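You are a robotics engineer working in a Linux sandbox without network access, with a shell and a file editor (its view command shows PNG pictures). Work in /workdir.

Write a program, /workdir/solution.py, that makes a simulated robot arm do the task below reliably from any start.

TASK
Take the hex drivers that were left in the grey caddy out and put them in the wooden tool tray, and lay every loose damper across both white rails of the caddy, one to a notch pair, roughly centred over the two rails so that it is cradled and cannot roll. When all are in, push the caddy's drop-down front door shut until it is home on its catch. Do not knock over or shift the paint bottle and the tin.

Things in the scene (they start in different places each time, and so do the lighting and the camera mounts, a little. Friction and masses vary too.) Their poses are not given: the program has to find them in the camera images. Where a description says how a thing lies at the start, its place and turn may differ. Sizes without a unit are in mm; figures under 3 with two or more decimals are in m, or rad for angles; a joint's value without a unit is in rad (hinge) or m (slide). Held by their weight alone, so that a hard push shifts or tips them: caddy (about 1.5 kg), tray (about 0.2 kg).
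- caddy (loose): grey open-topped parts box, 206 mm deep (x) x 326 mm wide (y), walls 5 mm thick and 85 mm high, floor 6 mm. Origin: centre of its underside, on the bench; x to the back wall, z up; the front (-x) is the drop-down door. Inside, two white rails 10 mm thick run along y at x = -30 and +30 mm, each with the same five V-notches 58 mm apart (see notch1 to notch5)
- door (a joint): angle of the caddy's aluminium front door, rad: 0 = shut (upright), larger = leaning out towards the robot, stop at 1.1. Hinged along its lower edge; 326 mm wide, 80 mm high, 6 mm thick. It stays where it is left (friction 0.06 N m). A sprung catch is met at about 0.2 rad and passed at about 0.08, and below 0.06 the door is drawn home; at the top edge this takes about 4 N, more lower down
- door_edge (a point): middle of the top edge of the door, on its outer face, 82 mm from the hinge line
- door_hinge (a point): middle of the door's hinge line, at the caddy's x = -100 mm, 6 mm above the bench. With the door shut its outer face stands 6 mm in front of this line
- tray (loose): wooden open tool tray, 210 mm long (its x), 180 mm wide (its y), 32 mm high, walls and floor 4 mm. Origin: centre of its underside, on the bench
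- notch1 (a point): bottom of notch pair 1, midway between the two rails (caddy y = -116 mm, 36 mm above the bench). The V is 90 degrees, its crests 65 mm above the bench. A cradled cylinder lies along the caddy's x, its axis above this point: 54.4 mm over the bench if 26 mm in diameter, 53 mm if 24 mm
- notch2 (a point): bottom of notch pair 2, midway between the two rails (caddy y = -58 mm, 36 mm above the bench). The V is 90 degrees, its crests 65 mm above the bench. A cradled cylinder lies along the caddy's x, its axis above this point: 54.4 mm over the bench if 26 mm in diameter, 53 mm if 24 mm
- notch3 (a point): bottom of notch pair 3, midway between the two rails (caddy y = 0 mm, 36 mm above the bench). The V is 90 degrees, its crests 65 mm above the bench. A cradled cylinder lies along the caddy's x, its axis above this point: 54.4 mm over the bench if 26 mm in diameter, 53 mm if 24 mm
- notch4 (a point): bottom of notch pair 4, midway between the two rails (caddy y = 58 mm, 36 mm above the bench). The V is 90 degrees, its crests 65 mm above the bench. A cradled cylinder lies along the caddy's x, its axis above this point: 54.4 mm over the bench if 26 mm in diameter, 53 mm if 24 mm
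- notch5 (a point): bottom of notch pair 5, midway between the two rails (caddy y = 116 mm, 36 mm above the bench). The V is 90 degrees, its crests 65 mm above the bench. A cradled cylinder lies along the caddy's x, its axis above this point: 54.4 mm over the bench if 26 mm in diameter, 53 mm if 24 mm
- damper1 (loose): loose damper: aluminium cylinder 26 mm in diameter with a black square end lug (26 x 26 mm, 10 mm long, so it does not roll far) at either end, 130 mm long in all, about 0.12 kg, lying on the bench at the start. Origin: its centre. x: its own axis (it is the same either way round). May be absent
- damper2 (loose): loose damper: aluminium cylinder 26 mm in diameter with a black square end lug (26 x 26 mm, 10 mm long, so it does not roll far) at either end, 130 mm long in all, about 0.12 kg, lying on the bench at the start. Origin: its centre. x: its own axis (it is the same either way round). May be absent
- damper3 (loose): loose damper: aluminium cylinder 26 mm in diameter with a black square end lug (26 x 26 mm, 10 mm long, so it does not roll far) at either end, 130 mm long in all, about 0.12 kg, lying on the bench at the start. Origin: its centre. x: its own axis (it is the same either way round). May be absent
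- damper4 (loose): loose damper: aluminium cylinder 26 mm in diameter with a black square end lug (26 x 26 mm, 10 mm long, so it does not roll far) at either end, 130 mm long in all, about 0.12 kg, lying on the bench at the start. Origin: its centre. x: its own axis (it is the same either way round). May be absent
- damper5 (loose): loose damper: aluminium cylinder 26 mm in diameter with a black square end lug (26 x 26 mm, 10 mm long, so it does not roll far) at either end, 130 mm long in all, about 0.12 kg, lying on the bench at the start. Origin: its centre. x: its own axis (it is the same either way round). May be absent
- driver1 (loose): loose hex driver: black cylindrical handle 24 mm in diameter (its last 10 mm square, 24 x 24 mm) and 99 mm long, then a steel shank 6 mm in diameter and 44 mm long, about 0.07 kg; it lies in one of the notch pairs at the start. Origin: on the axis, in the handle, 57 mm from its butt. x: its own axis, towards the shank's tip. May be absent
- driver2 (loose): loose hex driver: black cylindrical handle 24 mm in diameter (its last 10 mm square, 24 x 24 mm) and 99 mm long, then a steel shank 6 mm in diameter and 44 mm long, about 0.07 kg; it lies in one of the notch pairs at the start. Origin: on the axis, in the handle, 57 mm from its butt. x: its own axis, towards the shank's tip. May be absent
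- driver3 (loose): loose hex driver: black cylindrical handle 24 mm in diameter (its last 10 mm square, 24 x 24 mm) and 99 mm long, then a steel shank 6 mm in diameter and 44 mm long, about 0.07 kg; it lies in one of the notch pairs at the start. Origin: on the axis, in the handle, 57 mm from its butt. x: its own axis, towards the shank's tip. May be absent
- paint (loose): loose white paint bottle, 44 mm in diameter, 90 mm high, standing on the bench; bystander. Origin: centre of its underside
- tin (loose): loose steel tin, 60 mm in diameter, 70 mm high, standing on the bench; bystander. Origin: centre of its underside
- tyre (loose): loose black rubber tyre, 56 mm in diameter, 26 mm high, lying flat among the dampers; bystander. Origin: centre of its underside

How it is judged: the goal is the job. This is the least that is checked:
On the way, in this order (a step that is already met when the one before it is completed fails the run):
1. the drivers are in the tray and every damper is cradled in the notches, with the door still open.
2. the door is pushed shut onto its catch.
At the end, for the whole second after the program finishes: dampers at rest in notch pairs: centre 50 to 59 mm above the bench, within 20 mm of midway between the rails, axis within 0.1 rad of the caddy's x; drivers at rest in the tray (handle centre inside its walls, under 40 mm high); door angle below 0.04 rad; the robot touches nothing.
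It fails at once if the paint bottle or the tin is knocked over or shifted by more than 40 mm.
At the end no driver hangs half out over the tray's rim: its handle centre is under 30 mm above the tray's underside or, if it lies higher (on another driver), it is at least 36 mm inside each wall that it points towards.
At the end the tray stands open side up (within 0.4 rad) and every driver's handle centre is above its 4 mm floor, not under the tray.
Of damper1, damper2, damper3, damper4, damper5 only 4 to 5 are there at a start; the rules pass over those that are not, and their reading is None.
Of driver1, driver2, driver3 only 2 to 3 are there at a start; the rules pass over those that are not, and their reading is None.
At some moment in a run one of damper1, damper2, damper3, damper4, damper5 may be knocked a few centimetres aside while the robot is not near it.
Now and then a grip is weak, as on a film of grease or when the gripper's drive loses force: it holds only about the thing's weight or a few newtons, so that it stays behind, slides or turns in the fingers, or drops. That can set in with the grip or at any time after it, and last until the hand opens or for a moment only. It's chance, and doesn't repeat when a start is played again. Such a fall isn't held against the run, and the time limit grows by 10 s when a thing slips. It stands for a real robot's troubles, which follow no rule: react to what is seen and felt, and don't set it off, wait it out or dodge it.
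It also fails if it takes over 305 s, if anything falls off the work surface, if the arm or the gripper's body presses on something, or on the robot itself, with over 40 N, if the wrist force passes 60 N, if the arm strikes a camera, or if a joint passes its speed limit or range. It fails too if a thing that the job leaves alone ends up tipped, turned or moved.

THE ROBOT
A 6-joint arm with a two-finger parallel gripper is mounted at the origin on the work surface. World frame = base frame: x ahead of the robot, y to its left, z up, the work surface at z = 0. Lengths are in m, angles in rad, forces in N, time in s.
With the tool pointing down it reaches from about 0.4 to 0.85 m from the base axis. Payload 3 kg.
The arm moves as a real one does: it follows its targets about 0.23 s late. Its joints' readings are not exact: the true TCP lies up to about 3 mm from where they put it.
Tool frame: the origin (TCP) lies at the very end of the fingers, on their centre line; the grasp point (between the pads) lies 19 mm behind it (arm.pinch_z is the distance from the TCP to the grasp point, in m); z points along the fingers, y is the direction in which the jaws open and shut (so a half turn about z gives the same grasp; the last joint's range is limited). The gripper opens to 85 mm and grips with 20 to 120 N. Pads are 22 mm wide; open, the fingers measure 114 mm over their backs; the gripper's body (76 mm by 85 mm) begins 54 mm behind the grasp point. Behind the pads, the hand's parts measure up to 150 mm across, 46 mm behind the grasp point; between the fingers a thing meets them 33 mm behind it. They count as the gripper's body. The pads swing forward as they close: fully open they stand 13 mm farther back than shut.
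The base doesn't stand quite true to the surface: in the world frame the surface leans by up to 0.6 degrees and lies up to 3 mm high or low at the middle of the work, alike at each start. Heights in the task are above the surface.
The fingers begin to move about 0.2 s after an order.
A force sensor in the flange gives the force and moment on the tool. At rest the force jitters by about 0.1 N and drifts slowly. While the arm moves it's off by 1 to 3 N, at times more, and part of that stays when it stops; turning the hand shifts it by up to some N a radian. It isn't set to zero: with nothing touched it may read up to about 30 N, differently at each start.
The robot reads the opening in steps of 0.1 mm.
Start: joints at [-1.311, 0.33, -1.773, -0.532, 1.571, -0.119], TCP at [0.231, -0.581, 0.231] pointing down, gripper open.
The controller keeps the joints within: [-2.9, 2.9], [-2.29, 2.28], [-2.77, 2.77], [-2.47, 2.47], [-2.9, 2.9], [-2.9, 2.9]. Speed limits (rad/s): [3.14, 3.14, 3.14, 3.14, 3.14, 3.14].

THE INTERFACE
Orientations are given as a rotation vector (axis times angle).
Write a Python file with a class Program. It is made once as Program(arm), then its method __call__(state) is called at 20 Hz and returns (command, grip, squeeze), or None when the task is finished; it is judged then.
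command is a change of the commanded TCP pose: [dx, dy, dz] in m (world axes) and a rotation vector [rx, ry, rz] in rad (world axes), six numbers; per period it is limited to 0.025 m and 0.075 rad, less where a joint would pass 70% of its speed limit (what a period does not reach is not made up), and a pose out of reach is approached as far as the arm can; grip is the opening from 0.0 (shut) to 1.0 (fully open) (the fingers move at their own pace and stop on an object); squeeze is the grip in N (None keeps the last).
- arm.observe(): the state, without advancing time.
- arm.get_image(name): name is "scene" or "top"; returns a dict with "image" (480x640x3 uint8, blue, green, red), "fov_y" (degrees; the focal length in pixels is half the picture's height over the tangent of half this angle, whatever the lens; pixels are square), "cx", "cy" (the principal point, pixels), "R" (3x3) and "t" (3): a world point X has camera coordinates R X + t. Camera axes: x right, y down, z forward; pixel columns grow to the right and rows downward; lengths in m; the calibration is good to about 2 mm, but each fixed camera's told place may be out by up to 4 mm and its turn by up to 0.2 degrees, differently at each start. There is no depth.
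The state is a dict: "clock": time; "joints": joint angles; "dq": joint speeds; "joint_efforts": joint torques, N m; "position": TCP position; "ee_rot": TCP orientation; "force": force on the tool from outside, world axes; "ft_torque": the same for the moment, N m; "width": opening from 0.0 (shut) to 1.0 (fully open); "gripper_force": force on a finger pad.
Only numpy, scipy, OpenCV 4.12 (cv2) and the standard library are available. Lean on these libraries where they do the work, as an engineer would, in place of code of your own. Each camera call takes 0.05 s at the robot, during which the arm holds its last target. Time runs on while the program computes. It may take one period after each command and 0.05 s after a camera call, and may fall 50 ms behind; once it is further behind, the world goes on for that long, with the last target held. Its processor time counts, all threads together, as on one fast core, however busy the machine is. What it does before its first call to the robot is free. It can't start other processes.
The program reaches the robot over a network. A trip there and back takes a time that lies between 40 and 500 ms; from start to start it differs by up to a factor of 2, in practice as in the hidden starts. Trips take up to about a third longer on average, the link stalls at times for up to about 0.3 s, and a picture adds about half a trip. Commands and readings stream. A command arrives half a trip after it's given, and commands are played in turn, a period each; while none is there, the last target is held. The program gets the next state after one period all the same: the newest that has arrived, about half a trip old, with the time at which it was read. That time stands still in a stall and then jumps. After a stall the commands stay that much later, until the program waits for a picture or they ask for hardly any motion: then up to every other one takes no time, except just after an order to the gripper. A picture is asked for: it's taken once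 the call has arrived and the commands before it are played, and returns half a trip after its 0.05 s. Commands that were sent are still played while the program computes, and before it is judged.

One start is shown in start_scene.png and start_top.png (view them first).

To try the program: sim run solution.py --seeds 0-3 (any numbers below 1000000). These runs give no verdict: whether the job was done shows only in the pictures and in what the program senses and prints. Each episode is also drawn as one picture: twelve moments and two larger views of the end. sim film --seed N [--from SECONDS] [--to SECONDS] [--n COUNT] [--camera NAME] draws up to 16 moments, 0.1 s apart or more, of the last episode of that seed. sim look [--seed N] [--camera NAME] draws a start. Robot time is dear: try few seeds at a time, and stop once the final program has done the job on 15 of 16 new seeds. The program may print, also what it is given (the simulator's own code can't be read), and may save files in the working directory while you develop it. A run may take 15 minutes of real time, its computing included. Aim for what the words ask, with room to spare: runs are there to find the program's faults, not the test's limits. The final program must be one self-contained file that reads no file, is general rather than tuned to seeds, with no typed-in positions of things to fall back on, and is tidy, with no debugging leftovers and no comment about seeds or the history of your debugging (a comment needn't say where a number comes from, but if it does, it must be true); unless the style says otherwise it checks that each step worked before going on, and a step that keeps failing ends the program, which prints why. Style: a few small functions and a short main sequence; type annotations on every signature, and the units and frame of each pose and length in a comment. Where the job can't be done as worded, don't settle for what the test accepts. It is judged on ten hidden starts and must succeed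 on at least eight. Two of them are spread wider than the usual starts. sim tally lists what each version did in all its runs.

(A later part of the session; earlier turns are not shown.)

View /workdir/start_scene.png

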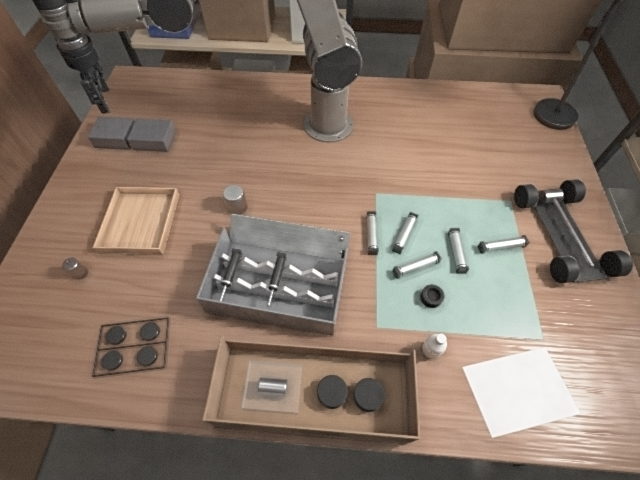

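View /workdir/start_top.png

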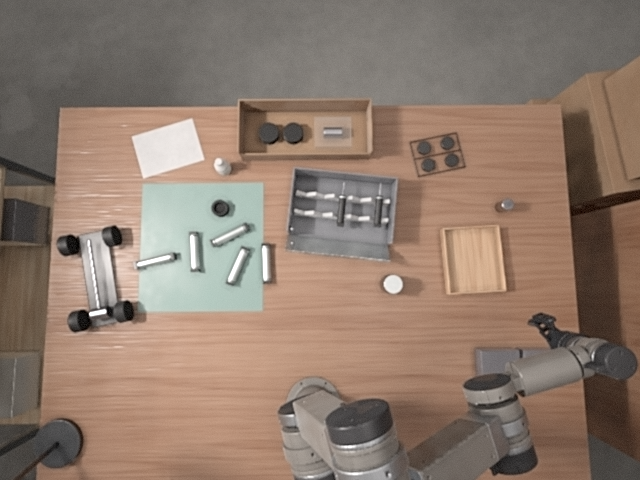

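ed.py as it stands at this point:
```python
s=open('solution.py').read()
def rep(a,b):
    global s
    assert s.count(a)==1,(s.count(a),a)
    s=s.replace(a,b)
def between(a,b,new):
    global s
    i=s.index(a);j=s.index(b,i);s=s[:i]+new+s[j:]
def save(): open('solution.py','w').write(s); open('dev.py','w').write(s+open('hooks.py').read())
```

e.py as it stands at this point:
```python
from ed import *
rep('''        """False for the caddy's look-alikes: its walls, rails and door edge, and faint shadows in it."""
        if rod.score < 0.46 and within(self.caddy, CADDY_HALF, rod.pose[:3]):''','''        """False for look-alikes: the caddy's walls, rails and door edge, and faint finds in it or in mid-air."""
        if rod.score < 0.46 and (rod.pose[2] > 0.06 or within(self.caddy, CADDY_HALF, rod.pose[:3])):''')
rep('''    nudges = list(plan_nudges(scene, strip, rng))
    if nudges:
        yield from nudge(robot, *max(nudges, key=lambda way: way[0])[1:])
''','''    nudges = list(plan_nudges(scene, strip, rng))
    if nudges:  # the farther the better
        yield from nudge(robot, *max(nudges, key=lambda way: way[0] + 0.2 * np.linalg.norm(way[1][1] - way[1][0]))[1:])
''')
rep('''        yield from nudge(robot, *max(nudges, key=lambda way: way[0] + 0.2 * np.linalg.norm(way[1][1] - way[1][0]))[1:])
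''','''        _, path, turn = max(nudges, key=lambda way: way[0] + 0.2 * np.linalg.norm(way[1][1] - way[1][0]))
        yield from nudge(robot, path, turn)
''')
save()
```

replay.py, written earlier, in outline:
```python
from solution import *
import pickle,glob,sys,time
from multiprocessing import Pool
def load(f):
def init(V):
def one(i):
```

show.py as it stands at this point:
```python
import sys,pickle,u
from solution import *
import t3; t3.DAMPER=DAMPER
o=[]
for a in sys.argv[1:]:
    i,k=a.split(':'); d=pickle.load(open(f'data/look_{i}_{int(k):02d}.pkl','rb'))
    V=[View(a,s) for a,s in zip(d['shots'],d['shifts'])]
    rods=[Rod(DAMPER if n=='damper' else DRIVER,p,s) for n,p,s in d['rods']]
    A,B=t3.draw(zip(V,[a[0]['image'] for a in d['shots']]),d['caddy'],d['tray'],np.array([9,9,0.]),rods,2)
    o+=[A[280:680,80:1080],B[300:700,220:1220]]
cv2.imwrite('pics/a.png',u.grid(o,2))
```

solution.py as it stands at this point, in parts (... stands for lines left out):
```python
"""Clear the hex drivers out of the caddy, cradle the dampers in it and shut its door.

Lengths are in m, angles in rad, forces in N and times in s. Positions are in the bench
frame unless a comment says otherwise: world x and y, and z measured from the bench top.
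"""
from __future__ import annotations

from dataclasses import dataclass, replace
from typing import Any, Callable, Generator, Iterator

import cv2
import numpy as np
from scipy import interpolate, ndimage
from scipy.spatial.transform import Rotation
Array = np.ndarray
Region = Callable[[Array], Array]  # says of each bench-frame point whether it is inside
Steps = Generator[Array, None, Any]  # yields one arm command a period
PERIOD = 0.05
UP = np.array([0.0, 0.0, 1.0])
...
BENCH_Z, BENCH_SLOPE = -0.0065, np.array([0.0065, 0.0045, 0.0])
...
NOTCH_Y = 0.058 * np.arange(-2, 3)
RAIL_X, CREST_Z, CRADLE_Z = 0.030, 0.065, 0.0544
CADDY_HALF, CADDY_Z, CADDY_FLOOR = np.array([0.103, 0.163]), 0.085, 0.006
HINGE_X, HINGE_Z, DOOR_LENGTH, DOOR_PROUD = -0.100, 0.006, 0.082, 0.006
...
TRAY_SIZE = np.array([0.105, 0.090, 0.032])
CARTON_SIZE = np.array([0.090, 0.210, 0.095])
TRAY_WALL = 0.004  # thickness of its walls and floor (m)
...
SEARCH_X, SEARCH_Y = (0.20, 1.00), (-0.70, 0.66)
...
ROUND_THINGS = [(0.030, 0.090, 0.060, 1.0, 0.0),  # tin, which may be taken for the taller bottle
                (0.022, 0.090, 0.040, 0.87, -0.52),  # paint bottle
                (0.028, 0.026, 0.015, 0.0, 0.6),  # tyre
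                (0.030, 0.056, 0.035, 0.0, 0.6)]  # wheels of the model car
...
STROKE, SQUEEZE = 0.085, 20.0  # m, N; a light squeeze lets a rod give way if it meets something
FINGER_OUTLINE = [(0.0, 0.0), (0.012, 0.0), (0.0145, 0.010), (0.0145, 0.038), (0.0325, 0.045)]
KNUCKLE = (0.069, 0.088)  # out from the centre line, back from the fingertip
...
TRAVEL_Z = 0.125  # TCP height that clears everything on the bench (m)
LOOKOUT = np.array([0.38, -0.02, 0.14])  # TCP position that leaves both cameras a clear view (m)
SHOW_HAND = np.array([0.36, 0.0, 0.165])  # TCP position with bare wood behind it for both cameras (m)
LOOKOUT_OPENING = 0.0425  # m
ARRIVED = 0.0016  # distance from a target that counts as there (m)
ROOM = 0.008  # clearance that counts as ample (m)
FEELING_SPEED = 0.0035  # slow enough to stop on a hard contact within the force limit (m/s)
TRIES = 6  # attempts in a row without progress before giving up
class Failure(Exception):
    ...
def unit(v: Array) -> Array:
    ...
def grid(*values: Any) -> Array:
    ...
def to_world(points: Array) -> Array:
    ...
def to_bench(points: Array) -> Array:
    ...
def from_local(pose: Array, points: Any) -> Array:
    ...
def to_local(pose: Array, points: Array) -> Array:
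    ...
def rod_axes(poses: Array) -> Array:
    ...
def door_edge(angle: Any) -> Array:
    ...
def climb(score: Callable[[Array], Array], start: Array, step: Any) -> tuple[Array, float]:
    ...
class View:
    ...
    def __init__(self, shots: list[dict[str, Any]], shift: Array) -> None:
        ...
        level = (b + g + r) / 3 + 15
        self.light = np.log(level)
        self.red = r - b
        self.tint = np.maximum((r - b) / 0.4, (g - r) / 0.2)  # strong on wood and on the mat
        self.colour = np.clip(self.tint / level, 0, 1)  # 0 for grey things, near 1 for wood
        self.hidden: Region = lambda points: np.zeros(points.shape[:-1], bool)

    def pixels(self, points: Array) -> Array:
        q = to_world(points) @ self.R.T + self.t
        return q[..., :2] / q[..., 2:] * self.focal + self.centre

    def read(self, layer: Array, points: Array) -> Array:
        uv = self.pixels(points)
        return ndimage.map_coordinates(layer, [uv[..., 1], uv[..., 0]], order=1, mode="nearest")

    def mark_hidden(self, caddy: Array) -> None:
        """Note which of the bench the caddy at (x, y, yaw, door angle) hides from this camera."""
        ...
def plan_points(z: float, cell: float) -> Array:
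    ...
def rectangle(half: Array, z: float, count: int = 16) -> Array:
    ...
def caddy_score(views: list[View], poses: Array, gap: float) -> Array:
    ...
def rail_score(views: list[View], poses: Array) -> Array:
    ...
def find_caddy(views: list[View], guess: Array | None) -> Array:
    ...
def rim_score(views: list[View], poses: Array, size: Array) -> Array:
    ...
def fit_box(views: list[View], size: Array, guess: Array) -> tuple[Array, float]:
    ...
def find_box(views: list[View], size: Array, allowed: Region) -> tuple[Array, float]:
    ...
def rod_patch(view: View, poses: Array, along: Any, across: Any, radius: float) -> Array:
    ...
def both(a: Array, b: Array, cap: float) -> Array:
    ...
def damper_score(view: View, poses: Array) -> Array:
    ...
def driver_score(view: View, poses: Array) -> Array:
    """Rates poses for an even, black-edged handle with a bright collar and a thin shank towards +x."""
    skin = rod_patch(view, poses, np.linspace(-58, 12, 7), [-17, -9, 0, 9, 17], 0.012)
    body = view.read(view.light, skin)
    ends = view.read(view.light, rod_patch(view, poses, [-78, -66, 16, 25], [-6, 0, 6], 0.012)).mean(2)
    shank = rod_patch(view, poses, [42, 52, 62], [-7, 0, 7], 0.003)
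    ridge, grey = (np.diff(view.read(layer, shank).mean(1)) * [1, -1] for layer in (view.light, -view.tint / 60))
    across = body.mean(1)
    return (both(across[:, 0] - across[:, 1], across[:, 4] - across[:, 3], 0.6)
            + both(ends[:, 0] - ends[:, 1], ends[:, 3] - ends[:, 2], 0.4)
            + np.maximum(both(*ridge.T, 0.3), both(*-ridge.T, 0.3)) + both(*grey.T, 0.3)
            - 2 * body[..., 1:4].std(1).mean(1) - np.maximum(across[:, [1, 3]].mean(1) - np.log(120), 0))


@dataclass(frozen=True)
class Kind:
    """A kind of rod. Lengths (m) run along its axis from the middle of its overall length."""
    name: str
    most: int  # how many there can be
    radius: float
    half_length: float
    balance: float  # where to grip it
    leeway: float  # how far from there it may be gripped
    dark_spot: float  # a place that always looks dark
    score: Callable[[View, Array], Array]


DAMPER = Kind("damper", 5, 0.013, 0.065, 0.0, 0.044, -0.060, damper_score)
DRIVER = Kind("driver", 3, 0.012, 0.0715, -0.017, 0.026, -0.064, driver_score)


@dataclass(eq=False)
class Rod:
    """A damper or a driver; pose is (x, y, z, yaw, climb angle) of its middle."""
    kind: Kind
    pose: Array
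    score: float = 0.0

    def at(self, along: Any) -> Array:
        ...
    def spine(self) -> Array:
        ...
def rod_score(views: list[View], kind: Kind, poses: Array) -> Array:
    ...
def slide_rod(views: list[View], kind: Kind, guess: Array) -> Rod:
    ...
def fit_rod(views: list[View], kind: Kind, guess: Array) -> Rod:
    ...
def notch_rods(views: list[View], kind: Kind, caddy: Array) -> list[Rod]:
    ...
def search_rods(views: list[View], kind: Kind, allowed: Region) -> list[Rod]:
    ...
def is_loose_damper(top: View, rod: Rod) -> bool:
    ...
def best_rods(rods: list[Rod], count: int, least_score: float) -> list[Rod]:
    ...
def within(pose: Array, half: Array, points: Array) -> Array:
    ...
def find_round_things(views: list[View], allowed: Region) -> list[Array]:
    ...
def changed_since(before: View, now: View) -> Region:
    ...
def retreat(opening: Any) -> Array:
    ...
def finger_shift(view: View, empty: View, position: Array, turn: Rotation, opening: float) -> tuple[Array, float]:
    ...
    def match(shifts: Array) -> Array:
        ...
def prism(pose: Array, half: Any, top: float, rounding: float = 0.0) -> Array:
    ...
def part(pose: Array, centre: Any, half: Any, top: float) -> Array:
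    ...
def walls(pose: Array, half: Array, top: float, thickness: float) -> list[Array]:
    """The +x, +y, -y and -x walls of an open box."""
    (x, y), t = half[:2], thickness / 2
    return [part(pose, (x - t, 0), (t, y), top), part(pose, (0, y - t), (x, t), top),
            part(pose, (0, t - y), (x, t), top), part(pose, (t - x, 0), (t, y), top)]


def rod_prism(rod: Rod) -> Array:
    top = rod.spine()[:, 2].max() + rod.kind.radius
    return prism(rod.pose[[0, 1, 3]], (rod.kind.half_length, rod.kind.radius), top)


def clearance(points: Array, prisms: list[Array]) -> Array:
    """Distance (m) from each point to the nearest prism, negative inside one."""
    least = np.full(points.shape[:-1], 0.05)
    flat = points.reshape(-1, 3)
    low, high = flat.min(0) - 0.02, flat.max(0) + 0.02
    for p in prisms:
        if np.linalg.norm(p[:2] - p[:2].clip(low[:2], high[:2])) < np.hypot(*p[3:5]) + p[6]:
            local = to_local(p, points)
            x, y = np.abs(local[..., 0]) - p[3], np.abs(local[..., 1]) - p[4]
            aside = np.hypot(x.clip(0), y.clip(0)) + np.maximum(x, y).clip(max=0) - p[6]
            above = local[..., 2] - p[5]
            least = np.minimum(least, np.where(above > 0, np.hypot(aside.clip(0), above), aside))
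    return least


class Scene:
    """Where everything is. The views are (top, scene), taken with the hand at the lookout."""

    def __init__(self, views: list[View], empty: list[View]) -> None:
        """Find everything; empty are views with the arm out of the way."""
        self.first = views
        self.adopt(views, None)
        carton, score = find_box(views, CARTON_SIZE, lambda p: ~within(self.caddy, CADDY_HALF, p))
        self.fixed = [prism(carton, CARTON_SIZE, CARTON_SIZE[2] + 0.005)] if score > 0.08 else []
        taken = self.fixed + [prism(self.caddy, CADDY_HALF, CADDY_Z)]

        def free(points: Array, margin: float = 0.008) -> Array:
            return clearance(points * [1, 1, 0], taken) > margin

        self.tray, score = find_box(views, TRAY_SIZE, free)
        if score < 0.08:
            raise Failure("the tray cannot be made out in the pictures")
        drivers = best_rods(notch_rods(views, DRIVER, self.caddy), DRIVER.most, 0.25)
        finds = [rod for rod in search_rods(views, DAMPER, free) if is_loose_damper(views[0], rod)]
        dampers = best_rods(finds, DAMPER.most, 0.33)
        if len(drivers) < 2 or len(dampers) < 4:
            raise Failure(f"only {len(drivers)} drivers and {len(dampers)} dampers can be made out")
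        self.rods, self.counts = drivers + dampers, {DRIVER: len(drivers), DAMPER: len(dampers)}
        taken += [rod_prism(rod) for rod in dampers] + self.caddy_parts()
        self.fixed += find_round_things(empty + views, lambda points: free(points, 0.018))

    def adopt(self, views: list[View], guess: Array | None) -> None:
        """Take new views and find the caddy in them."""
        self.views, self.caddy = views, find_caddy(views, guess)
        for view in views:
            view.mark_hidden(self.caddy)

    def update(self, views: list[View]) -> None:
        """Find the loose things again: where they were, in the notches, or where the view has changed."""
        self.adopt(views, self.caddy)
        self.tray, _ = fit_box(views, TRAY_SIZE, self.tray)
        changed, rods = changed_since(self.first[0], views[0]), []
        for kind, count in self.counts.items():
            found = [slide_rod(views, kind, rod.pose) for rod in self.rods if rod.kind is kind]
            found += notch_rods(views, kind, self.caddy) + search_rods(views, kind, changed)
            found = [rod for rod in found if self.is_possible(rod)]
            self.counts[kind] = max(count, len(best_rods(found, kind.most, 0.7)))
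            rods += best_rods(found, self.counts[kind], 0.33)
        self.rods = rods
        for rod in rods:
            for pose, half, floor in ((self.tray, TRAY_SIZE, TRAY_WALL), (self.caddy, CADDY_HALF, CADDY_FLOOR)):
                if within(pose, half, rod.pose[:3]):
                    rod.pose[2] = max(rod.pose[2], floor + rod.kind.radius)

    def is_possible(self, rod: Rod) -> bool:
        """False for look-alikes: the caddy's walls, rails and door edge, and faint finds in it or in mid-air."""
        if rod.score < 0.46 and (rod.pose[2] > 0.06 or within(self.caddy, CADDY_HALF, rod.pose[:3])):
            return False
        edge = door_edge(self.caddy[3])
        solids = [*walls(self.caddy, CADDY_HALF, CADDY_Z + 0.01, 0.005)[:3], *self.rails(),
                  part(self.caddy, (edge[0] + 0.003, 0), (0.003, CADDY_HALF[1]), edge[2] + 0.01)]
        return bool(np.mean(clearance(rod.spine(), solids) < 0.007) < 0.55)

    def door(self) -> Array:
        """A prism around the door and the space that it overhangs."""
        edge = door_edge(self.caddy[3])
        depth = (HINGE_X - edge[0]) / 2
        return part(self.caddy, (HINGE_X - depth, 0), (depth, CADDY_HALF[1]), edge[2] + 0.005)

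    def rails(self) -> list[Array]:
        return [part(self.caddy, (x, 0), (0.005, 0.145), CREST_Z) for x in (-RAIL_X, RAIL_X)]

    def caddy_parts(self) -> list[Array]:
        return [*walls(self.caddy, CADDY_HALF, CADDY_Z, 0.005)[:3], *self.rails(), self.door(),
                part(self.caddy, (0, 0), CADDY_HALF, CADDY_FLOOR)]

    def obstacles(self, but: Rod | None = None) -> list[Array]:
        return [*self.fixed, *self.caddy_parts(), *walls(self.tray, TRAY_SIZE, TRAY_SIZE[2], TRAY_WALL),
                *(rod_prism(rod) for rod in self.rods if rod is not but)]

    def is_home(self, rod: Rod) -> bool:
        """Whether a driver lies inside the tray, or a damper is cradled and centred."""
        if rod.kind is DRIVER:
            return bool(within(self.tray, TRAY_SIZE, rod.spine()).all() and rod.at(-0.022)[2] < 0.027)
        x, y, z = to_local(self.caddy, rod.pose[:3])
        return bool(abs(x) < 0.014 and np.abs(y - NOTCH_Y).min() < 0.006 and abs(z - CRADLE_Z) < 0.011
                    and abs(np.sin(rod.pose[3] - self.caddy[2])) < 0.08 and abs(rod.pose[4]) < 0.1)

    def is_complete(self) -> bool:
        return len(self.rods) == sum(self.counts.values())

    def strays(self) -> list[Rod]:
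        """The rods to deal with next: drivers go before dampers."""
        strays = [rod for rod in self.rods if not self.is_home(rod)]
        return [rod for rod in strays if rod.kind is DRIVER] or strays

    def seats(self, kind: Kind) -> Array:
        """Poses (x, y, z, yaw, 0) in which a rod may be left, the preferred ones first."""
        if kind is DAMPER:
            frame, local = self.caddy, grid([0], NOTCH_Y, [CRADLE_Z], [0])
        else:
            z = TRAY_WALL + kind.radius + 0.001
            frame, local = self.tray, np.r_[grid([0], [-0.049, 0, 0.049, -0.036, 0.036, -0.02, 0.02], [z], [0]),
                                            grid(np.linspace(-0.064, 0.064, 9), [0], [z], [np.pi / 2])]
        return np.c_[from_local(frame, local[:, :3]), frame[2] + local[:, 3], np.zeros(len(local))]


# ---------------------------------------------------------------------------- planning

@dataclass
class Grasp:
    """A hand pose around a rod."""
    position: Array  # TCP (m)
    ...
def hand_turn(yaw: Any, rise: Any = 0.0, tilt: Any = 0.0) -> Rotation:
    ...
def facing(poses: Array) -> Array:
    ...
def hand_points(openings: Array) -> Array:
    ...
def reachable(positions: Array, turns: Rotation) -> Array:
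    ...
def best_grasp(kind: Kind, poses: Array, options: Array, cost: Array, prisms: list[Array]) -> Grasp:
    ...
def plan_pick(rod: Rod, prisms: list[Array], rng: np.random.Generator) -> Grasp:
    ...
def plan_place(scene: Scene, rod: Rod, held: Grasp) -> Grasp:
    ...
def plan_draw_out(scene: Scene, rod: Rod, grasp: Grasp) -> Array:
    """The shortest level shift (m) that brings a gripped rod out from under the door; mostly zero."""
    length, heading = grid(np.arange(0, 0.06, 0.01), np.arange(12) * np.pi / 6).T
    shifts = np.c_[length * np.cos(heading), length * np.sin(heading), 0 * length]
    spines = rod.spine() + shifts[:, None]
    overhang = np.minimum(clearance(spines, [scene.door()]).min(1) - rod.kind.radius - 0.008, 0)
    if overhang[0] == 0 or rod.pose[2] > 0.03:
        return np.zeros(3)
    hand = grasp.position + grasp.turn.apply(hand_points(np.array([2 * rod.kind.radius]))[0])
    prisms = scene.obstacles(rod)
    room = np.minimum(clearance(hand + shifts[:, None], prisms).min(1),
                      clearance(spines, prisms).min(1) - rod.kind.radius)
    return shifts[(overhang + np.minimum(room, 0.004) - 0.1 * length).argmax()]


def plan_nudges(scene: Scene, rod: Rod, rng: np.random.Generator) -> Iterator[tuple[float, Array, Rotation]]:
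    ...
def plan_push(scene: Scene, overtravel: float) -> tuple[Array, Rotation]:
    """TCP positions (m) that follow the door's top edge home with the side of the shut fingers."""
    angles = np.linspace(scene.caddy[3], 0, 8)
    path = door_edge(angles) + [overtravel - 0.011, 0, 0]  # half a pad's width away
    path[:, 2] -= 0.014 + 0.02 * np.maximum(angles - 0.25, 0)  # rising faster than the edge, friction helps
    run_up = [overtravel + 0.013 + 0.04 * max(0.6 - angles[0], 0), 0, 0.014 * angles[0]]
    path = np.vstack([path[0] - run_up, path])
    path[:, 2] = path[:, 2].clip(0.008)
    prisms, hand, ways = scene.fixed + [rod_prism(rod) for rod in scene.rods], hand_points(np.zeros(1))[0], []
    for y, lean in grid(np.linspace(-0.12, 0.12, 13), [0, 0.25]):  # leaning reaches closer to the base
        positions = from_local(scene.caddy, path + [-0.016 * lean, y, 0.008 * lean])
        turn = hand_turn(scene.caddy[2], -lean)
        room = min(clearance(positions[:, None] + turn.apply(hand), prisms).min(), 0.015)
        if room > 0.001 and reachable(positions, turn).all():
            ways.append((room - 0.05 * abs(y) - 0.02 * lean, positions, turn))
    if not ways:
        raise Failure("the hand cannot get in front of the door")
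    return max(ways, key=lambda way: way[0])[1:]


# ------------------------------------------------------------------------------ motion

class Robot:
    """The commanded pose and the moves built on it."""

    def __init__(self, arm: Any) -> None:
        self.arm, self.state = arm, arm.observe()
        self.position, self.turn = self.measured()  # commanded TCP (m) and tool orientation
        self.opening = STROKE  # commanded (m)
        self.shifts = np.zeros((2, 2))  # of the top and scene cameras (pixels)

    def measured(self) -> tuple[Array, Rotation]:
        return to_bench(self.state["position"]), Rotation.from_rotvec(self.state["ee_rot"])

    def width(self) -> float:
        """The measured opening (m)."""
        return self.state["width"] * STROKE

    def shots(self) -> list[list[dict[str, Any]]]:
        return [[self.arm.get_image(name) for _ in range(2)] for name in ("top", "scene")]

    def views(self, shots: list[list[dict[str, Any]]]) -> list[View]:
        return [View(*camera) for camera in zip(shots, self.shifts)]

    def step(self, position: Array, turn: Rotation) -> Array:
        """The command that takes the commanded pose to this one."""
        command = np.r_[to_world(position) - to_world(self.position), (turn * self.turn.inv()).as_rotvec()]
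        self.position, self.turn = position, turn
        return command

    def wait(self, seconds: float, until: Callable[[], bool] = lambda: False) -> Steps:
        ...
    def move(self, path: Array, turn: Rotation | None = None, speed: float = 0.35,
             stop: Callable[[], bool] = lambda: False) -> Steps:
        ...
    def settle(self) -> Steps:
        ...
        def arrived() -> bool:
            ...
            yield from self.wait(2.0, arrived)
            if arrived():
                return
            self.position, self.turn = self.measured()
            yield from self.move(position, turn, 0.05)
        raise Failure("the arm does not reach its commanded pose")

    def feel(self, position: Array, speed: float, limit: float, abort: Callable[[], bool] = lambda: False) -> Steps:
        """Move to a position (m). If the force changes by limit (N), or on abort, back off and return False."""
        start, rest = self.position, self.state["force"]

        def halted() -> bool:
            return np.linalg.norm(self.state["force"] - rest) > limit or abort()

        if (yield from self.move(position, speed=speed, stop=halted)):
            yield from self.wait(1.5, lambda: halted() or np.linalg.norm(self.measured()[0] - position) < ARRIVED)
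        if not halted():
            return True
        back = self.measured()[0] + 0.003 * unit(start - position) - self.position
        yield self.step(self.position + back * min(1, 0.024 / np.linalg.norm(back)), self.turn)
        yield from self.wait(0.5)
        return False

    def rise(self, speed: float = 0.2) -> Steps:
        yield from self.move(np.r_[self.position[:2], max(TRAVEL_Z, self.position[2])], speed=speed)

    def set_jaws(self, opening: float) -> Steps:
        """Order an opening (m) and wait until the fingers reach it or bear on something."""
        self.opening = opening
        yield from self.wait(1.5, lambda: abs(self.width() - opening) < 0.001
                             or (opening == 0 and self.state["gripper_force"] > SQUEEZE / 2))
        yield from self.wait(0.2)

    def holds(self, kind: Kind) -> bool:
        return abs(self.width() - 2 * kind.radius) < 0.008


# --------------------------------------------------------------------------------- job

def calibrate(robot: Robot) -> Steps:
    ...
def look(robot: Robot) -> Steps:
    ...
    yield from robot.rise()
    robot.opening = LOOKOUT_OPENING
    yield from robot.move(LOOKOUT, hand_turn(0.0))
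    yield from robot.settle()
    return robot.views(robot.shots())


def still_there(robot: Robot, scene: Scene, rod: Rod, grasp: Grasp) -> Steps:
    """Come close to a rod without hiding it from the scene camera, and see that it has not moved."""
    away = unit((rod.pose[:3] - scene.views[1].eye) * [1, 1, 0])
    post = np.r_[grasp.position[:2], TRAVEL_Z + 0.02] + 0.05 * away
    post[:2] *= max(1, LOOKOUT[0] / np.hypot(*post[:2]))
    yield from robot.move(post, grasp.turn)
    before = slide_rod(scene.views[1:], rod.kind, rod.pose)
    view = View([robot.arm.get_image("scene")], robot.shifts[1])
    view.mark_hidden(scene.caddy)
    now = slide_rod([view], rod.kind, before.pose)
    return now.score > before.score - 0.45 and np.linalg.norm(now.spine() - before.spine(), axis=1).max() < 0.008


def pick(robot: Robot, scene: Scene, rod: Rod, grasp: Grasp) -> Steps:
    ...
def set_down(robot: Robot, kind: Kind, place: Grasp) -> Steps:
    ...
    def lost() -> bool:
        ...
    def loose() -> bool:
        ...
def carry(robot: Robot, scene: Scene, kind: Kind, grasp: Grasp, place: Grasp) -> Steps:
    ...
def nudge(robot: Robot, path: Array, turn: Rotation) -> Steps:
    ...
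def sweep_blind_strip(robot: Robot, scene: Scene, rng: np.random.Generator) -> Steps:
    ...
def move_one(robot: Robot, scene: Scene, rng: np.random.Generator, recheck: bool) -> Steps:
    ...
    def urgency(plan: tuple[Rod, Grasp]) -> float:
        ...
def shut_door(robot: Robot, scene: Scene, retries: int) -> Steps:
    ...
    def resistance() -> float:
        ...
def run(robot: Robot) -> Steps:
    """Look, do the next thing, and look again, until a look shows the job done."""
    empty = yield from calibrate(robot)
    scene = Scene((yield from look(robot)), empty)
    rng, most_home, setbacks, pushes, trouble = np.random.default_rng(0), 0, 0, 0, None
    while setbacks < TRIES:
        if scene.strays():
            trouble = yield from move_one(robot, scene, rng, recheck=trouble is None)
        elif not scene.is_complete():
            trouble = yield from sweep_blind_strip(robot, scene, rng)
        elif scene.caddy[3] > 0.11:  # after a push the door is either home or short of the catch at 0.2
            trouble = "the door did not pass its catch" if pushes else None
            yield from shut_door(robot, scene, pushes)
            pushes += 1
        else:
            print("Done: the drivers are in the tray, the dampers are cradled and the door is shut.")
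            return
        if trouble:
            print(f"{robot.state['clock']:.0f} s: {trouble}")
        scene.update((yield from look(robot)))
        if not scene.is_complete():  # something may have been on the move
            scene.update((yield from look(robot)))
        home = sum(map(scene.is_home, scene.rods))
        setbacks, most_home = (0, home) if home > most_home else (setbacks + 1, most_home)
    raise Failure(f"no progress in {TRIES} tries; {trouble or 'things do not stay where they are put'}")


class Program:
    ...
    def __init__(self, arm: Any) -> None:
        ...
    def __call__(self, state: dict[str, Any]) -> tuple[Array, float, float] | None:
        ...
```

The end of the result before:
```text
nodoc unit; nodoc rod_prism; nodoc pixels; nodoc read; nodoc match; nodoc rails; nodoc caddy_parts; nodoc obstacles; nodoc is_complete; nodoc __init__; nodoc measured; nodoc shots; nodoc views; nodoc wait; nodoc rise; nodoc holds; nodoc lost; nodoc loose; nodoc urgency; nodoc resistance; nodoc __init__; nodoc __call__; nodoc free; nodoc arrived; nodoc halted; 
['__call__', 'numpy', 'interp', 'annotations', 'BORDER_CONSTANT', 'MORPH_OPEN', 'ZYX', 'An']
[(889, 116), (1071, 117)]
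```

```bash
cd /workdir && cat > e.py <<'E'
from ed import *
def doc(sig,text,ind=8): rep(sig+'\n',sig+'\n'+' '*ind+'"""'+text+'"""\n')
doc('    def pixels(self, points: Array) -> Array:','Picture coordinates (column, row) of bench-frame points (m).')
doc('    def read(self, layer: Array, points: Array) -> Array:',"The layer's values where bench-frame points (m) appear.")
doc('def rod_prism(rod: Rod) -> Array:','The prism around a rod.',4)
doc('    def rails(self) -> list[Array]:','Prisms around the two rails.')
doc('    def caddy_parts(self) -> list[Array]:','Prisms around the walls, the rails, the door and the floor.')
doc('    def obstacles(self, but: Rod | None = None) -> list[Array]:','Prisms around everything but this rod.')
doc('    def is_complete(self) -> bool:','Whether every rod seen so far is accounted for.')
doc('    def measured(self) -> tuple[Array, Rotation]:','The measured TCP (m, bench frame) and tool orientation (tool frame to world frame).')
doc('    def shots(self) -> list[list[dict[str, Any]]]:','Two pictures from each camera, the top one first.')
doc('    def rise(self, speed: float = 0.2) -> Steps:','Go straight up to the travel height at up to speed (m/s).')
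doc('    def holds(self, kind: Kind) -> bool:',"Whether the fingers are a rod's thickness apart.")
rep('''    """The shortest level shift (m) that''','''    """The shortest level shift (m, bench frame) that''') if 0 else None
rep('''    """The commanded pose and the moves built on it."""''','''    """The commanded pose and the moves built on it. Positions are of the TCP (m, bench frame)."""''')
rep('''        """The command that takes the commanded pose to this one."""''','''        """The command (m and rad, world axes) that takes the commanded pose to this one."""''')
rep('''    """Where everything is. The views are (top, scene), taken with the hand at the lookout."""''','''    """Where everything is. The views are (top, scene), taken with the hand at the lookout.

    The caddy's pose is (x, y, yaw, door angle) and the tray's (x, y, yaw), in m and rad, bench frame.
    """''')
rep('''pose is (x, y, z, yaw, climb angle) of its middle."""''','''pose is (x, y, z, yaw, climb angle) of its middle (m and rad, bench frame)."""''')
rep("position: Array  # TCP (m)","position: Array  # TCP (m, bench frame)")
rep('''def feel(self, position: Array, speed: float, limit: float, abort: Callable[[], bool] = lambda: False) -> Steps:''','''def feel(self, position: Array, speed: float, limit: float,
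             abort: Callable[[], bool] = lambda: False) -> Steps:''')
rep('''"""Clear the hex drivers out of the caddy, cradle the dampers in it and shut its door.

''','''"""Clear the hex drivers out of the caddy, cradle the dampers in it and shut its door.

The main sequence is run(), near the end: look, move one rod or push the door, and look again.

''')
save()
E
python3 e.py; python3 -c "import solution"; cp solution.py frozen1.py; sim run solution.py --seeds 200-203; sim run solution.py --seeds 204-207
```

```text
seed 200: ran (144.86 s, 21.38 s of it while the program computed)
  peaks (forces smoothed over 0.04 s; joint_speed as a share of its limit): {'wrist_N': 4.56, 'joint_speed': 0.61}
  printed:
    114 s: damper: it slipped out of the fingers
    Done: the drivers are in the tray, the dampers are cradled and the door is shut.
seed 201: ran (136.7 s, 17.6 s of it while the program computed)
  peaks (forces smoothed over 0.04 s; joint_speed as a share of its limit): {'wrist_N': 4.85, 'joint_speed': 0.52}
  printed:
    Done: the drivers are in the tray, the dampers are cradled and the door is shut.
seed 202: ran (178.26 s, 23.21 s of it while the program computed)
  peaks (forces smoothed over 0.04 s; joint_speed as a share of its limit): {'wrist_N': 6.37, 'joint_speed': 0.52}
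  printed:
    58 s: driver: it slipped out of the fingers
    143 s: damper: it slipped out of the fingers
    Done: the drivers are in the tray, the dampers are cradled and the door is shut.
seed 203: ran (156.37 s, 18.96 s of it while the program computed)
  peaks (forces smoothed over 0.04 s; joint_speed as a share of its limit): {'wrist_N': 5.52, 'joint_speed': 0.51}
  printed:
    Done: the drivers are in the tray, the dampers are cradled and the door is shut.
seed 200 drawn, picture: /workdir/pics/film_77_200.png
seed 201 drawn, picture: /workdir/pics/film_77_201.png
seed 202 drawn, picture: /workdir/pics/film_77_202.png
seed 203 drawn, picture: /workdir/pics/film_77_203.png
4 run
seed 204: ran (177.95 s, 26.16 s of it while the program computed)
  peaks (forces smoothed over 0.04 s; joint_speed as a share of its limit): {'wrist_N': 6.15, 'joint_speed': 0.52}
  printed:
    96 s: damper: it slipped out of the fingers
    144 s: damper: it slipped out of the fingers
    Done: the drivers are in the tray, the dampers are cradled and the door is shut.
seed 205: ran (17.87 s, 2.67 s of it while the program computed)
  peaks (forces smoothed over 0.04 s; joint_speed as a share of its limit): {'wrist_N': 1.39, 'joint_speed': 0.52}
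  printed:
    Gave up: only 2 drivers and 3 dampers can be made out.
seed 206: ran (137.1 s, 17.93 s of it while the program computed)
  peaks (forces smoothed over 0.04 s; joint_speed as a share of its limit): {'wrist_N': 6.47, 'joint_speed': 0.52}
  printed:
    Done: the drivers are in the tray, the dampers are cradled and the door is shut.
seed 207: ran (135.4 s, 19.63 s of it while the program computed)
  peaks (forces smoothed over 0.04 s; joint_speed as a share of its limit): {'wrist_N': 6.32, 'joint_speed': 0.54}
  printed:
    Done: the drivers are in the tray, the dampers are cradled and the door is shut.
seed 204 drawn, picture: /workdir/pics/film_81_204.png
seed 205 drawn, picture: /workdir/pics/film_81_205.png
seed 206 drawn, picture: /workdir/pics/film_81_206.png
seed 207 drawn, picture: /workdir/pics/film_81_207.png
4 run
```

View /workdir/pics/film_81_205.png

```bash
cd /workdir && cat > ends.py <<'E'
import sys,glob,cv2,u,os
o=[]
for s in sys.argv[1:]:
    im=cv2.imread(max(glob.glob(f'pics/film_*_{s}.png'),key=os.path.getmtime))[675:]
    a=im[70:350,30:480].copy();b=im[130:410,670:1190].copy();cv2.putText(a,s,(5,20),0,.7,(0,255,255),2)
    o.append(cv2.hconcat([a,b]))
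cv2.imwrite('pics/a.png',u.grid(o,2))
E
python3 ends.py 200 201 202 203 204 206 207 205; sim run dev.py --seeds 205
```

View /workdir/pics/a.png

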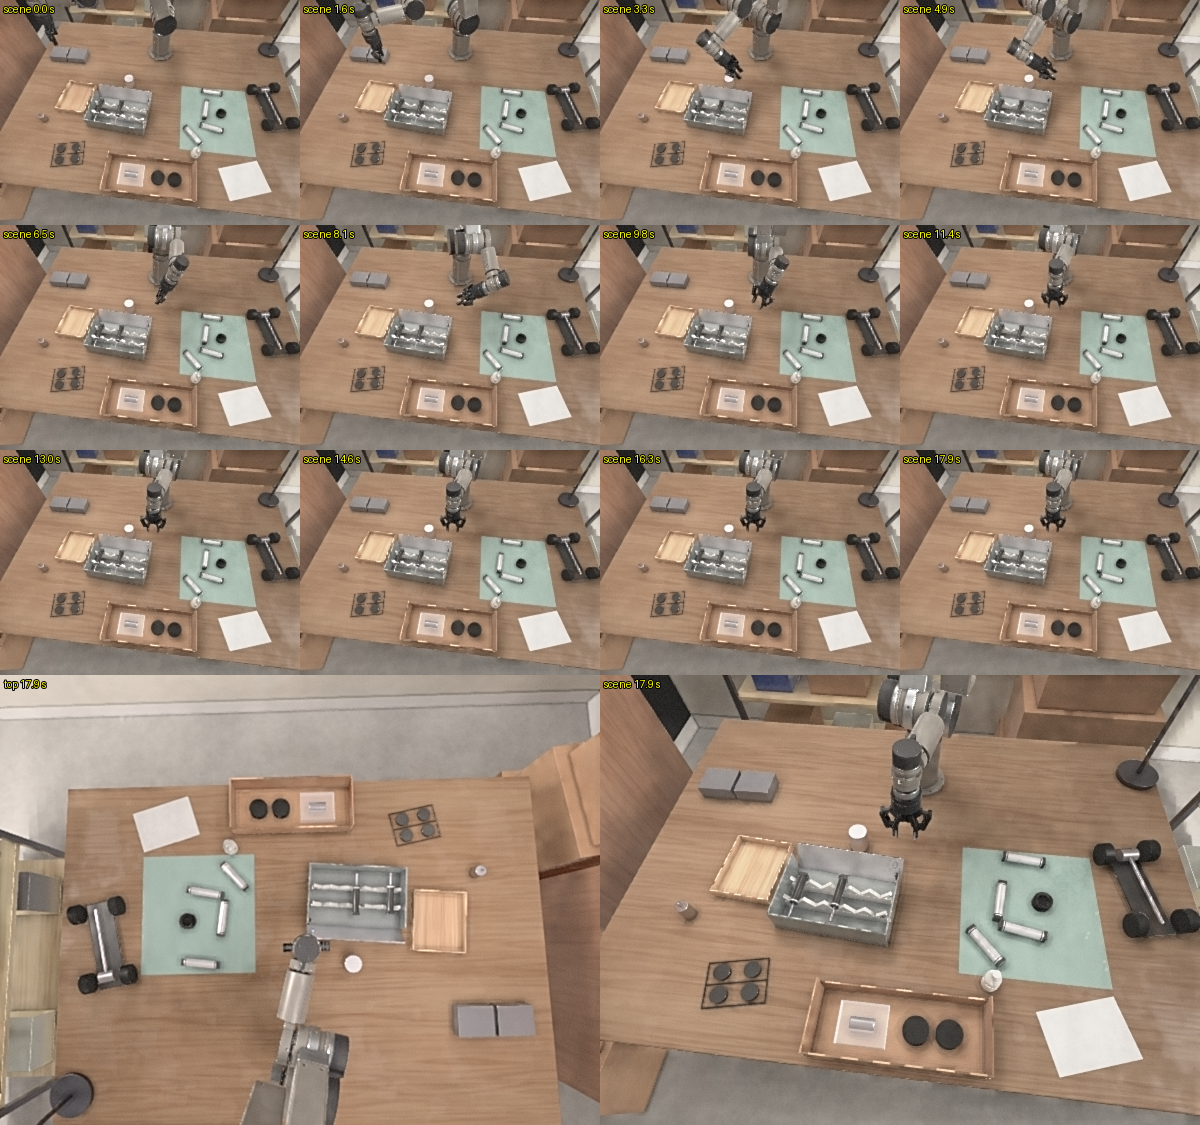

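```text
seed 205: ran (18.4 s, 3.2 s of it while the program computed)
  peaks (forces smoothed over 0.04 s; joint_speed as a share of its limit): {'wrist_N': 1.39, 'joint_speed': 0.52}
  printed:
    Gave up: only 2 drivers and 3 dampers can be made out.
seed 205 drawn, picture: /workdir/pics/film_82_205.png
1 run
```

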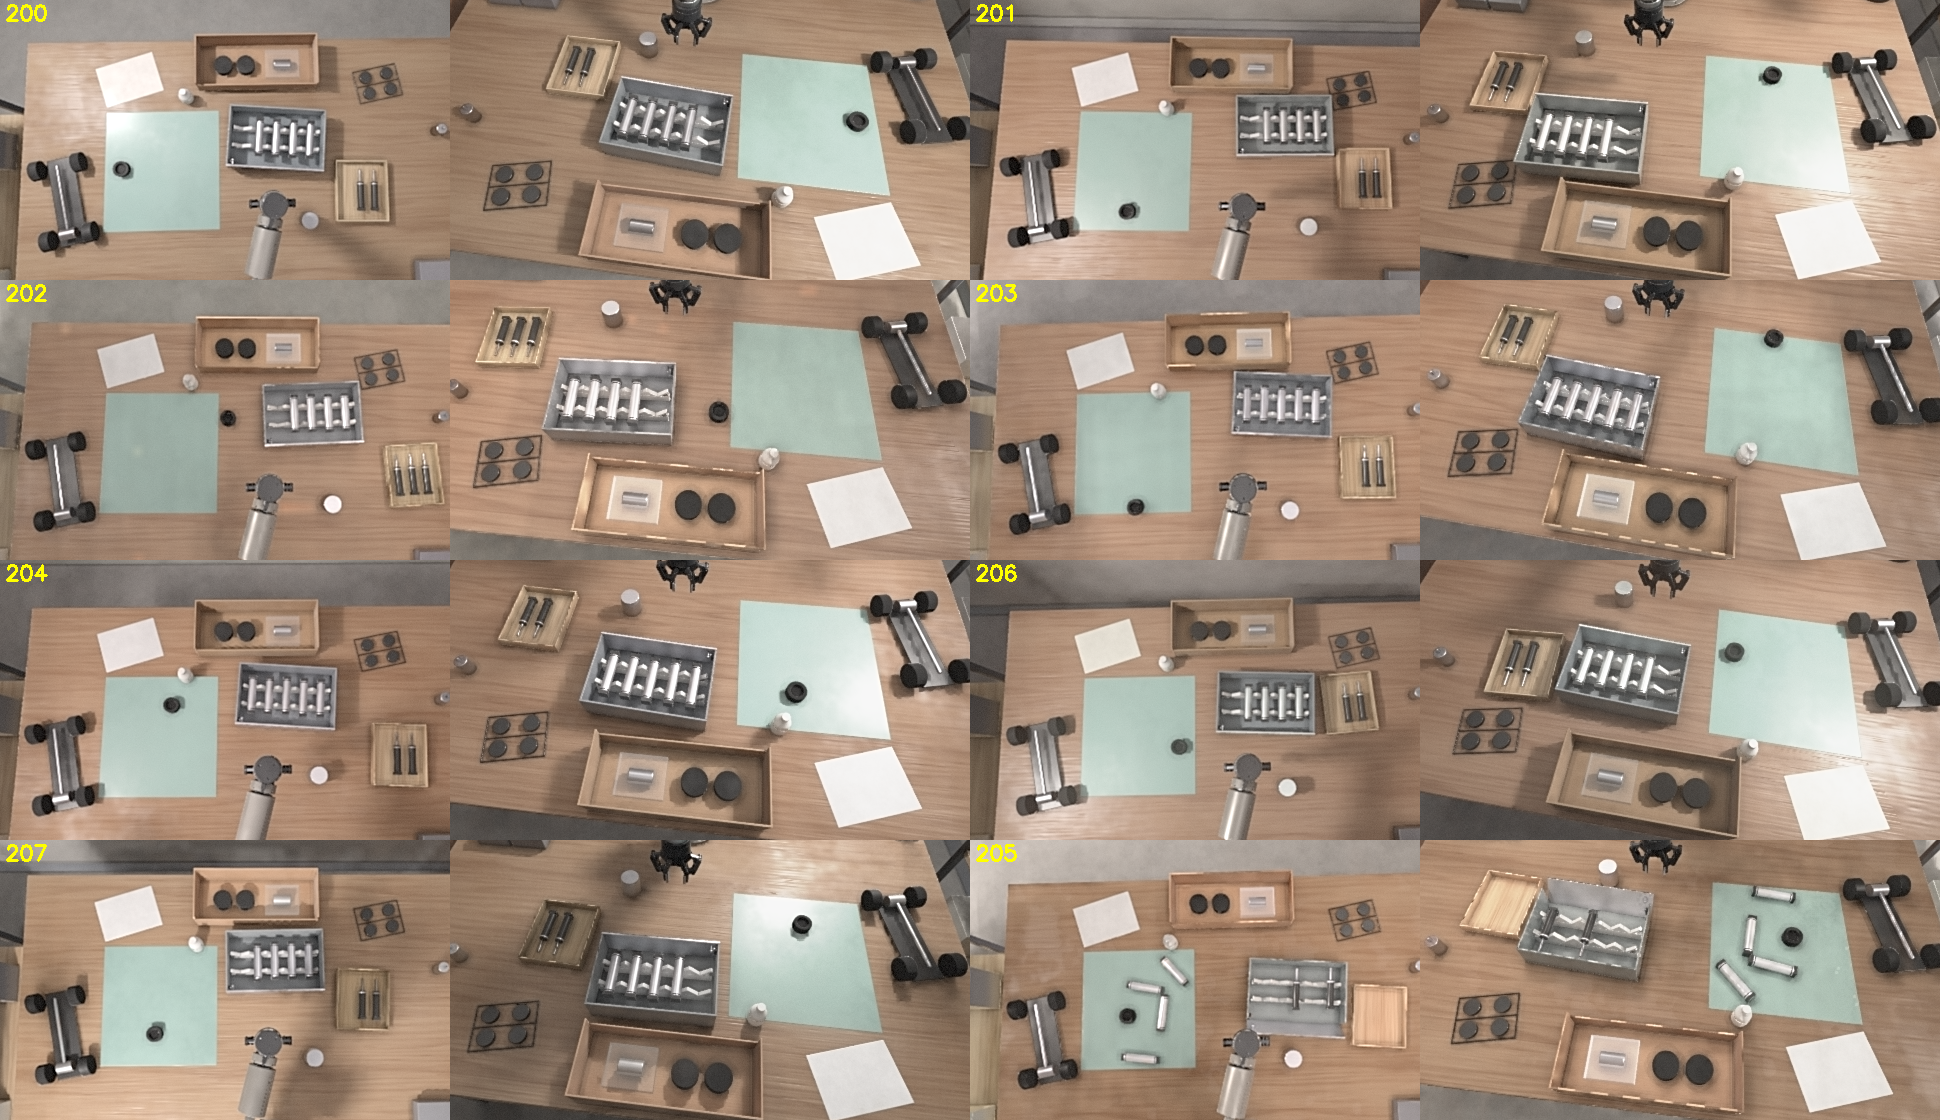

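```bash
cd /workdir && cat > e.py <<'E'
from ed import *
between("        self.fixed = [prism(carton","    def adopt(",'''        self.carton = [prism(carton, CARTON_SIZE, CARTON_SIZE[2] + 0.005)] if score > 0.08 else []
        self.tray, score = find_box(views, TRAY_SIZE, self.is_open_bench)
        if score < 0.08:
            raise Failure("the tray cannot be made out in the pictures")
        drivers = best_rods(notch_rods(views, DRIVER, self.caddy), DRIVER.most, 0.25)
        dampers = self.loose_dampers(DAMPER.most)
        if len(drivers) < 2 or len(dampers) < 4:
            raise Failure(f"only {len(drivers)} drivers and {len(dampers)} dampers can be made out")
        self.rods, self.counts = drivers + dampers, {DRIVER: len(drivers), DAMPER: len(dampers)}
        taken = [*self.carton, *self.caddy_parts(), *map(rod_prism, dampers)]
        self.fixed = self.carton + find_round_things(empty + views, lambda p: clearance(p * [1, 1, 0], taken) > 0.018)

    def is_open_bench(self, points: Array) -> Array:
        """Which points (m) lie over neither the caddy nor the carton."""
        return clearance(points * [1, 1, 0], [*self.carton, prism(self.caddy, CADDY_HALF, CADDY_Z)]) > 0.008

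    def loose_dampers(self, most: int) -> list[Rod]:
        """Dampers found by a search of the whole bench."""
        finds = search_rods(self.views, DAMPER, self.is_open_bench)
        return best_rods([rod for rod in finds if is_loose_damper(self.views[0], rod)], most, 0.33)

''')
rep('''                    rod.pose[2] = max(rod.pose[2], floor + rod.kind.radius)
''','''                    rod.pose[2] = max(rod.pose[2], floor + rod.kind.radius)
        seen = sum(rod.kind is DAMPER for rod in rods)
        if seen < DAMPER.most and not self.strays():  # one may have been missed among the others
            missed = self.loose_dampers(DAMPER.most - seen)
            self.rods += missed
            self.counts[DAMPER] = max(self.counts[DAMPER], seen + len(missed))
''')
rep('''def still_there(''','''def survey(robot: Robot) -> Steps:
    """Return the scene as it lies at the start. A look is spoilt if something moves during it."""
    empty = yield from calibrate(robot)
    for _ in range(2):
        try:
            return Scene((yield from look(robot)), empty)
        except Failure as failure:
            print(f"{robot.state['clock']:.0f} s: {failure}; looking again")
    return Scene((yield from look(robot)), empty)


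def still_there(''')
rep('''    empty = yield from calibrate(robot)
    scene = Scene((yield from look(robot)), empty)
    rng,''','''    scene = yield from survey(robot)
    rng,''')
save()
E
python3 e.py
cat > t18.py <<'E'
from replay import *
import glob,os,re
ids=sorted({f.split('_')[1] for f in glob.glob('data/look_*_09.pkl')},key=lambda i:os.path.getmtime(f'data/look_{i}_09.pkl'))[-22:]
def f(i):
    fs=sorted(glob.glob(f'data/look_{i}_*.pkl'));D=[pickle.load(open(x,'rb')) for x in fs];D=[d for d in D if 'rods' in d]
    mk=lambda d:[View(*x) for x in zip(d['shots'],d['shifts'])]
    S=Scene(mk(D[0]),mk(D[0]));o=f"{i} {list(S.counts.values())}"
    for d in D[-3:]:
        S.adopt(mk(d),d['caddy']);t=time.process_time();L=S.loose_dampers(5);t=time.process_time()-t
        n=sum(k=='damper' and p[2]<.02 for k,p,s in d['rods'])
        R=[r for r in best_rods(search_rods(S.views,DAMPER,S.is_open_bench),7,0) if r.pose[2]<.02 and not is_loose_damper(S.views[0],r)]
        o+=f" | {len(L)}/{n} {t:.1f}s "+' '.join(f"({r.pose[0]:.2f},{r.pose[1]:.2f}){(r.score+damper_score(S.views[0],r.pose[None])[0])/2:.2f}" for r in R[:1])
    return o
with Pool(4) as p: print(*p.map(f,ids),sep='\n')
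E
OMP_NUM_THREADS=1 python3 t18.py
```

```text
27814 [2, 4] | 1/1 1.8s (0.38,0.64)0.56 | 0/0 1.7s (0.38,0.64)0.56 | 0/0 1.7s (0.38,0.64)0.56
27815 [3, 5] | 1/1 2.1s (0.30,0.47)0.35 | 0/0 2.1s (0.30,0.47)0.35 | 0/0 2.0s (0.30,0.47)0.35
6264 [2, 4] | 1/1 1.7s (0.46,-0.14)0.20 | 0/0 1.6s (0.46,-0.14)0.20 | 0/0 1.7s (0.70,0.20)0.19
6268 [3, 5] | 1/1 1.8s (0.49,0.01)0.20 | 0/0 1.7s (0.48,-0.18)0.20 | 0/0 1.8s (0.60,-0.27)0.21
6267 [2, 5] | 1/1 2.0s (0.44,0.65)0.44 | 0/0 2.1s (0.44,0.65)0.44 | 0/0 2.0s (0.44,0.65)0.44
6266 [3, 4] | 1/1 1.7s (0.87,0.38)0.32 | 0/0 1.7s (0.87,0.38)0.32 | 0/0 1.8s (0.87,0.38)0.32
17472 [2, 5] | 4/4 2.3s (0.53,0.69)0.43 | 4/4 2.4s (0.53,0.69)0.42 | 4/4 2.3s (0.53,0.69)0.43
17473 [2, 5] | 1/1 2.2s (0.78,0.55)0.22 | 0/0 2.2s (0.78,0.55)0.22 | 0/0 2.1s (0.78,0.55)0.22
17471 [3, 5] | 1/1 2.1s (0.53,0.69)0.21 | 1/1 2.3s (0.53,0.69)0.21 | 1/1 2.0s (0.53,0.69)0.20
17469 [2, 5] | 1/1 1.9s (0.78,0.55)0.22 | 0/0 1.9s (0.78,0.55)0.22 | 0/0 1.6s (0.78,0.55)0.22
1191 [3, 4] | 1/1 1.6s (0.47,0.04)0.20 | 0/0 1.7s (0.47,0.07)0.20 | 0/0 1.7s (0.70,0.21)0.23
1188 [3, 5] | 1/1 1.8s (0.37,0.64)0.54 | 0/0 1.7s (0.37,0.64)0.57 | 0/0 1.8s (0.37,0.64)0.57
1187 [3, 5] | 1/1 1.9s (0.37,0.64)0.42 | 0/0 1.9s (0.37,0.64)0.42 | 0/0 1.9s (0.37,0.64)0.42
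12550 [2, 4] | 1/1 1.8s (0.38,0.64)0.31 | 0/0 1.7s (0.38,0.64)0.31 | 0/0 1.8s (0.38,0.64)0.32
12554 [2, 5] | 1/1 2.0s (0.39,0.64)0.35 | 0/0 1.9s (0.39,0.65)0.36 | 0/0 1.9s (0.39,0.65)0.37
12552 [3, 5] | 1/1 1.7s (0.37,0.64)0.56 | 0/0 1.9s (0.37,0.64)0.56 | 0/0 1.8s (0.37,0.64)0.56
12551 [3, 4] | 1/1 1.9s (0.37,0.64)0.65 | 0/0 1.8s (0.37,0.64)0.66 | 0/0 1.9s (0.37,0.64)0.66
24544 [2, 5] | 0/0 2.0s (0.53,0.69)0.43 | 0/0 2.1s (0.53,0.69)0.42 | 0/0 2.0s (0.53,0.69)0.43
24542 [3, 5] | 5/5 2.0s (0.50,-0.24)0.23 | 5/5 2.1s (0.50,-0.24)0.23 | 5/5 2.0s (0.37,0.16)0.20
24541 [3, 5] | 1/1 2.0s (0.53,0.69)0.21 | 0/0 2.1s (0.53,0.69)0.21 | 0/0 1.9s (0.38,0.65)0.28
4931 [2, 5] | 0/0 2.0s (0.53,0.69)0.42 | 0/0 2.0s (0.53,0.69)0.42 | 0/0 1.9s (0.53,0.69)0.41
4932 [3, 5] | 1/1 1.8s (0.50,-0.04)0.20 | 0/0 1.9s (0.48,-0.21)0.20 | 0/0 1.7s (0.53,0.69)0.17
```

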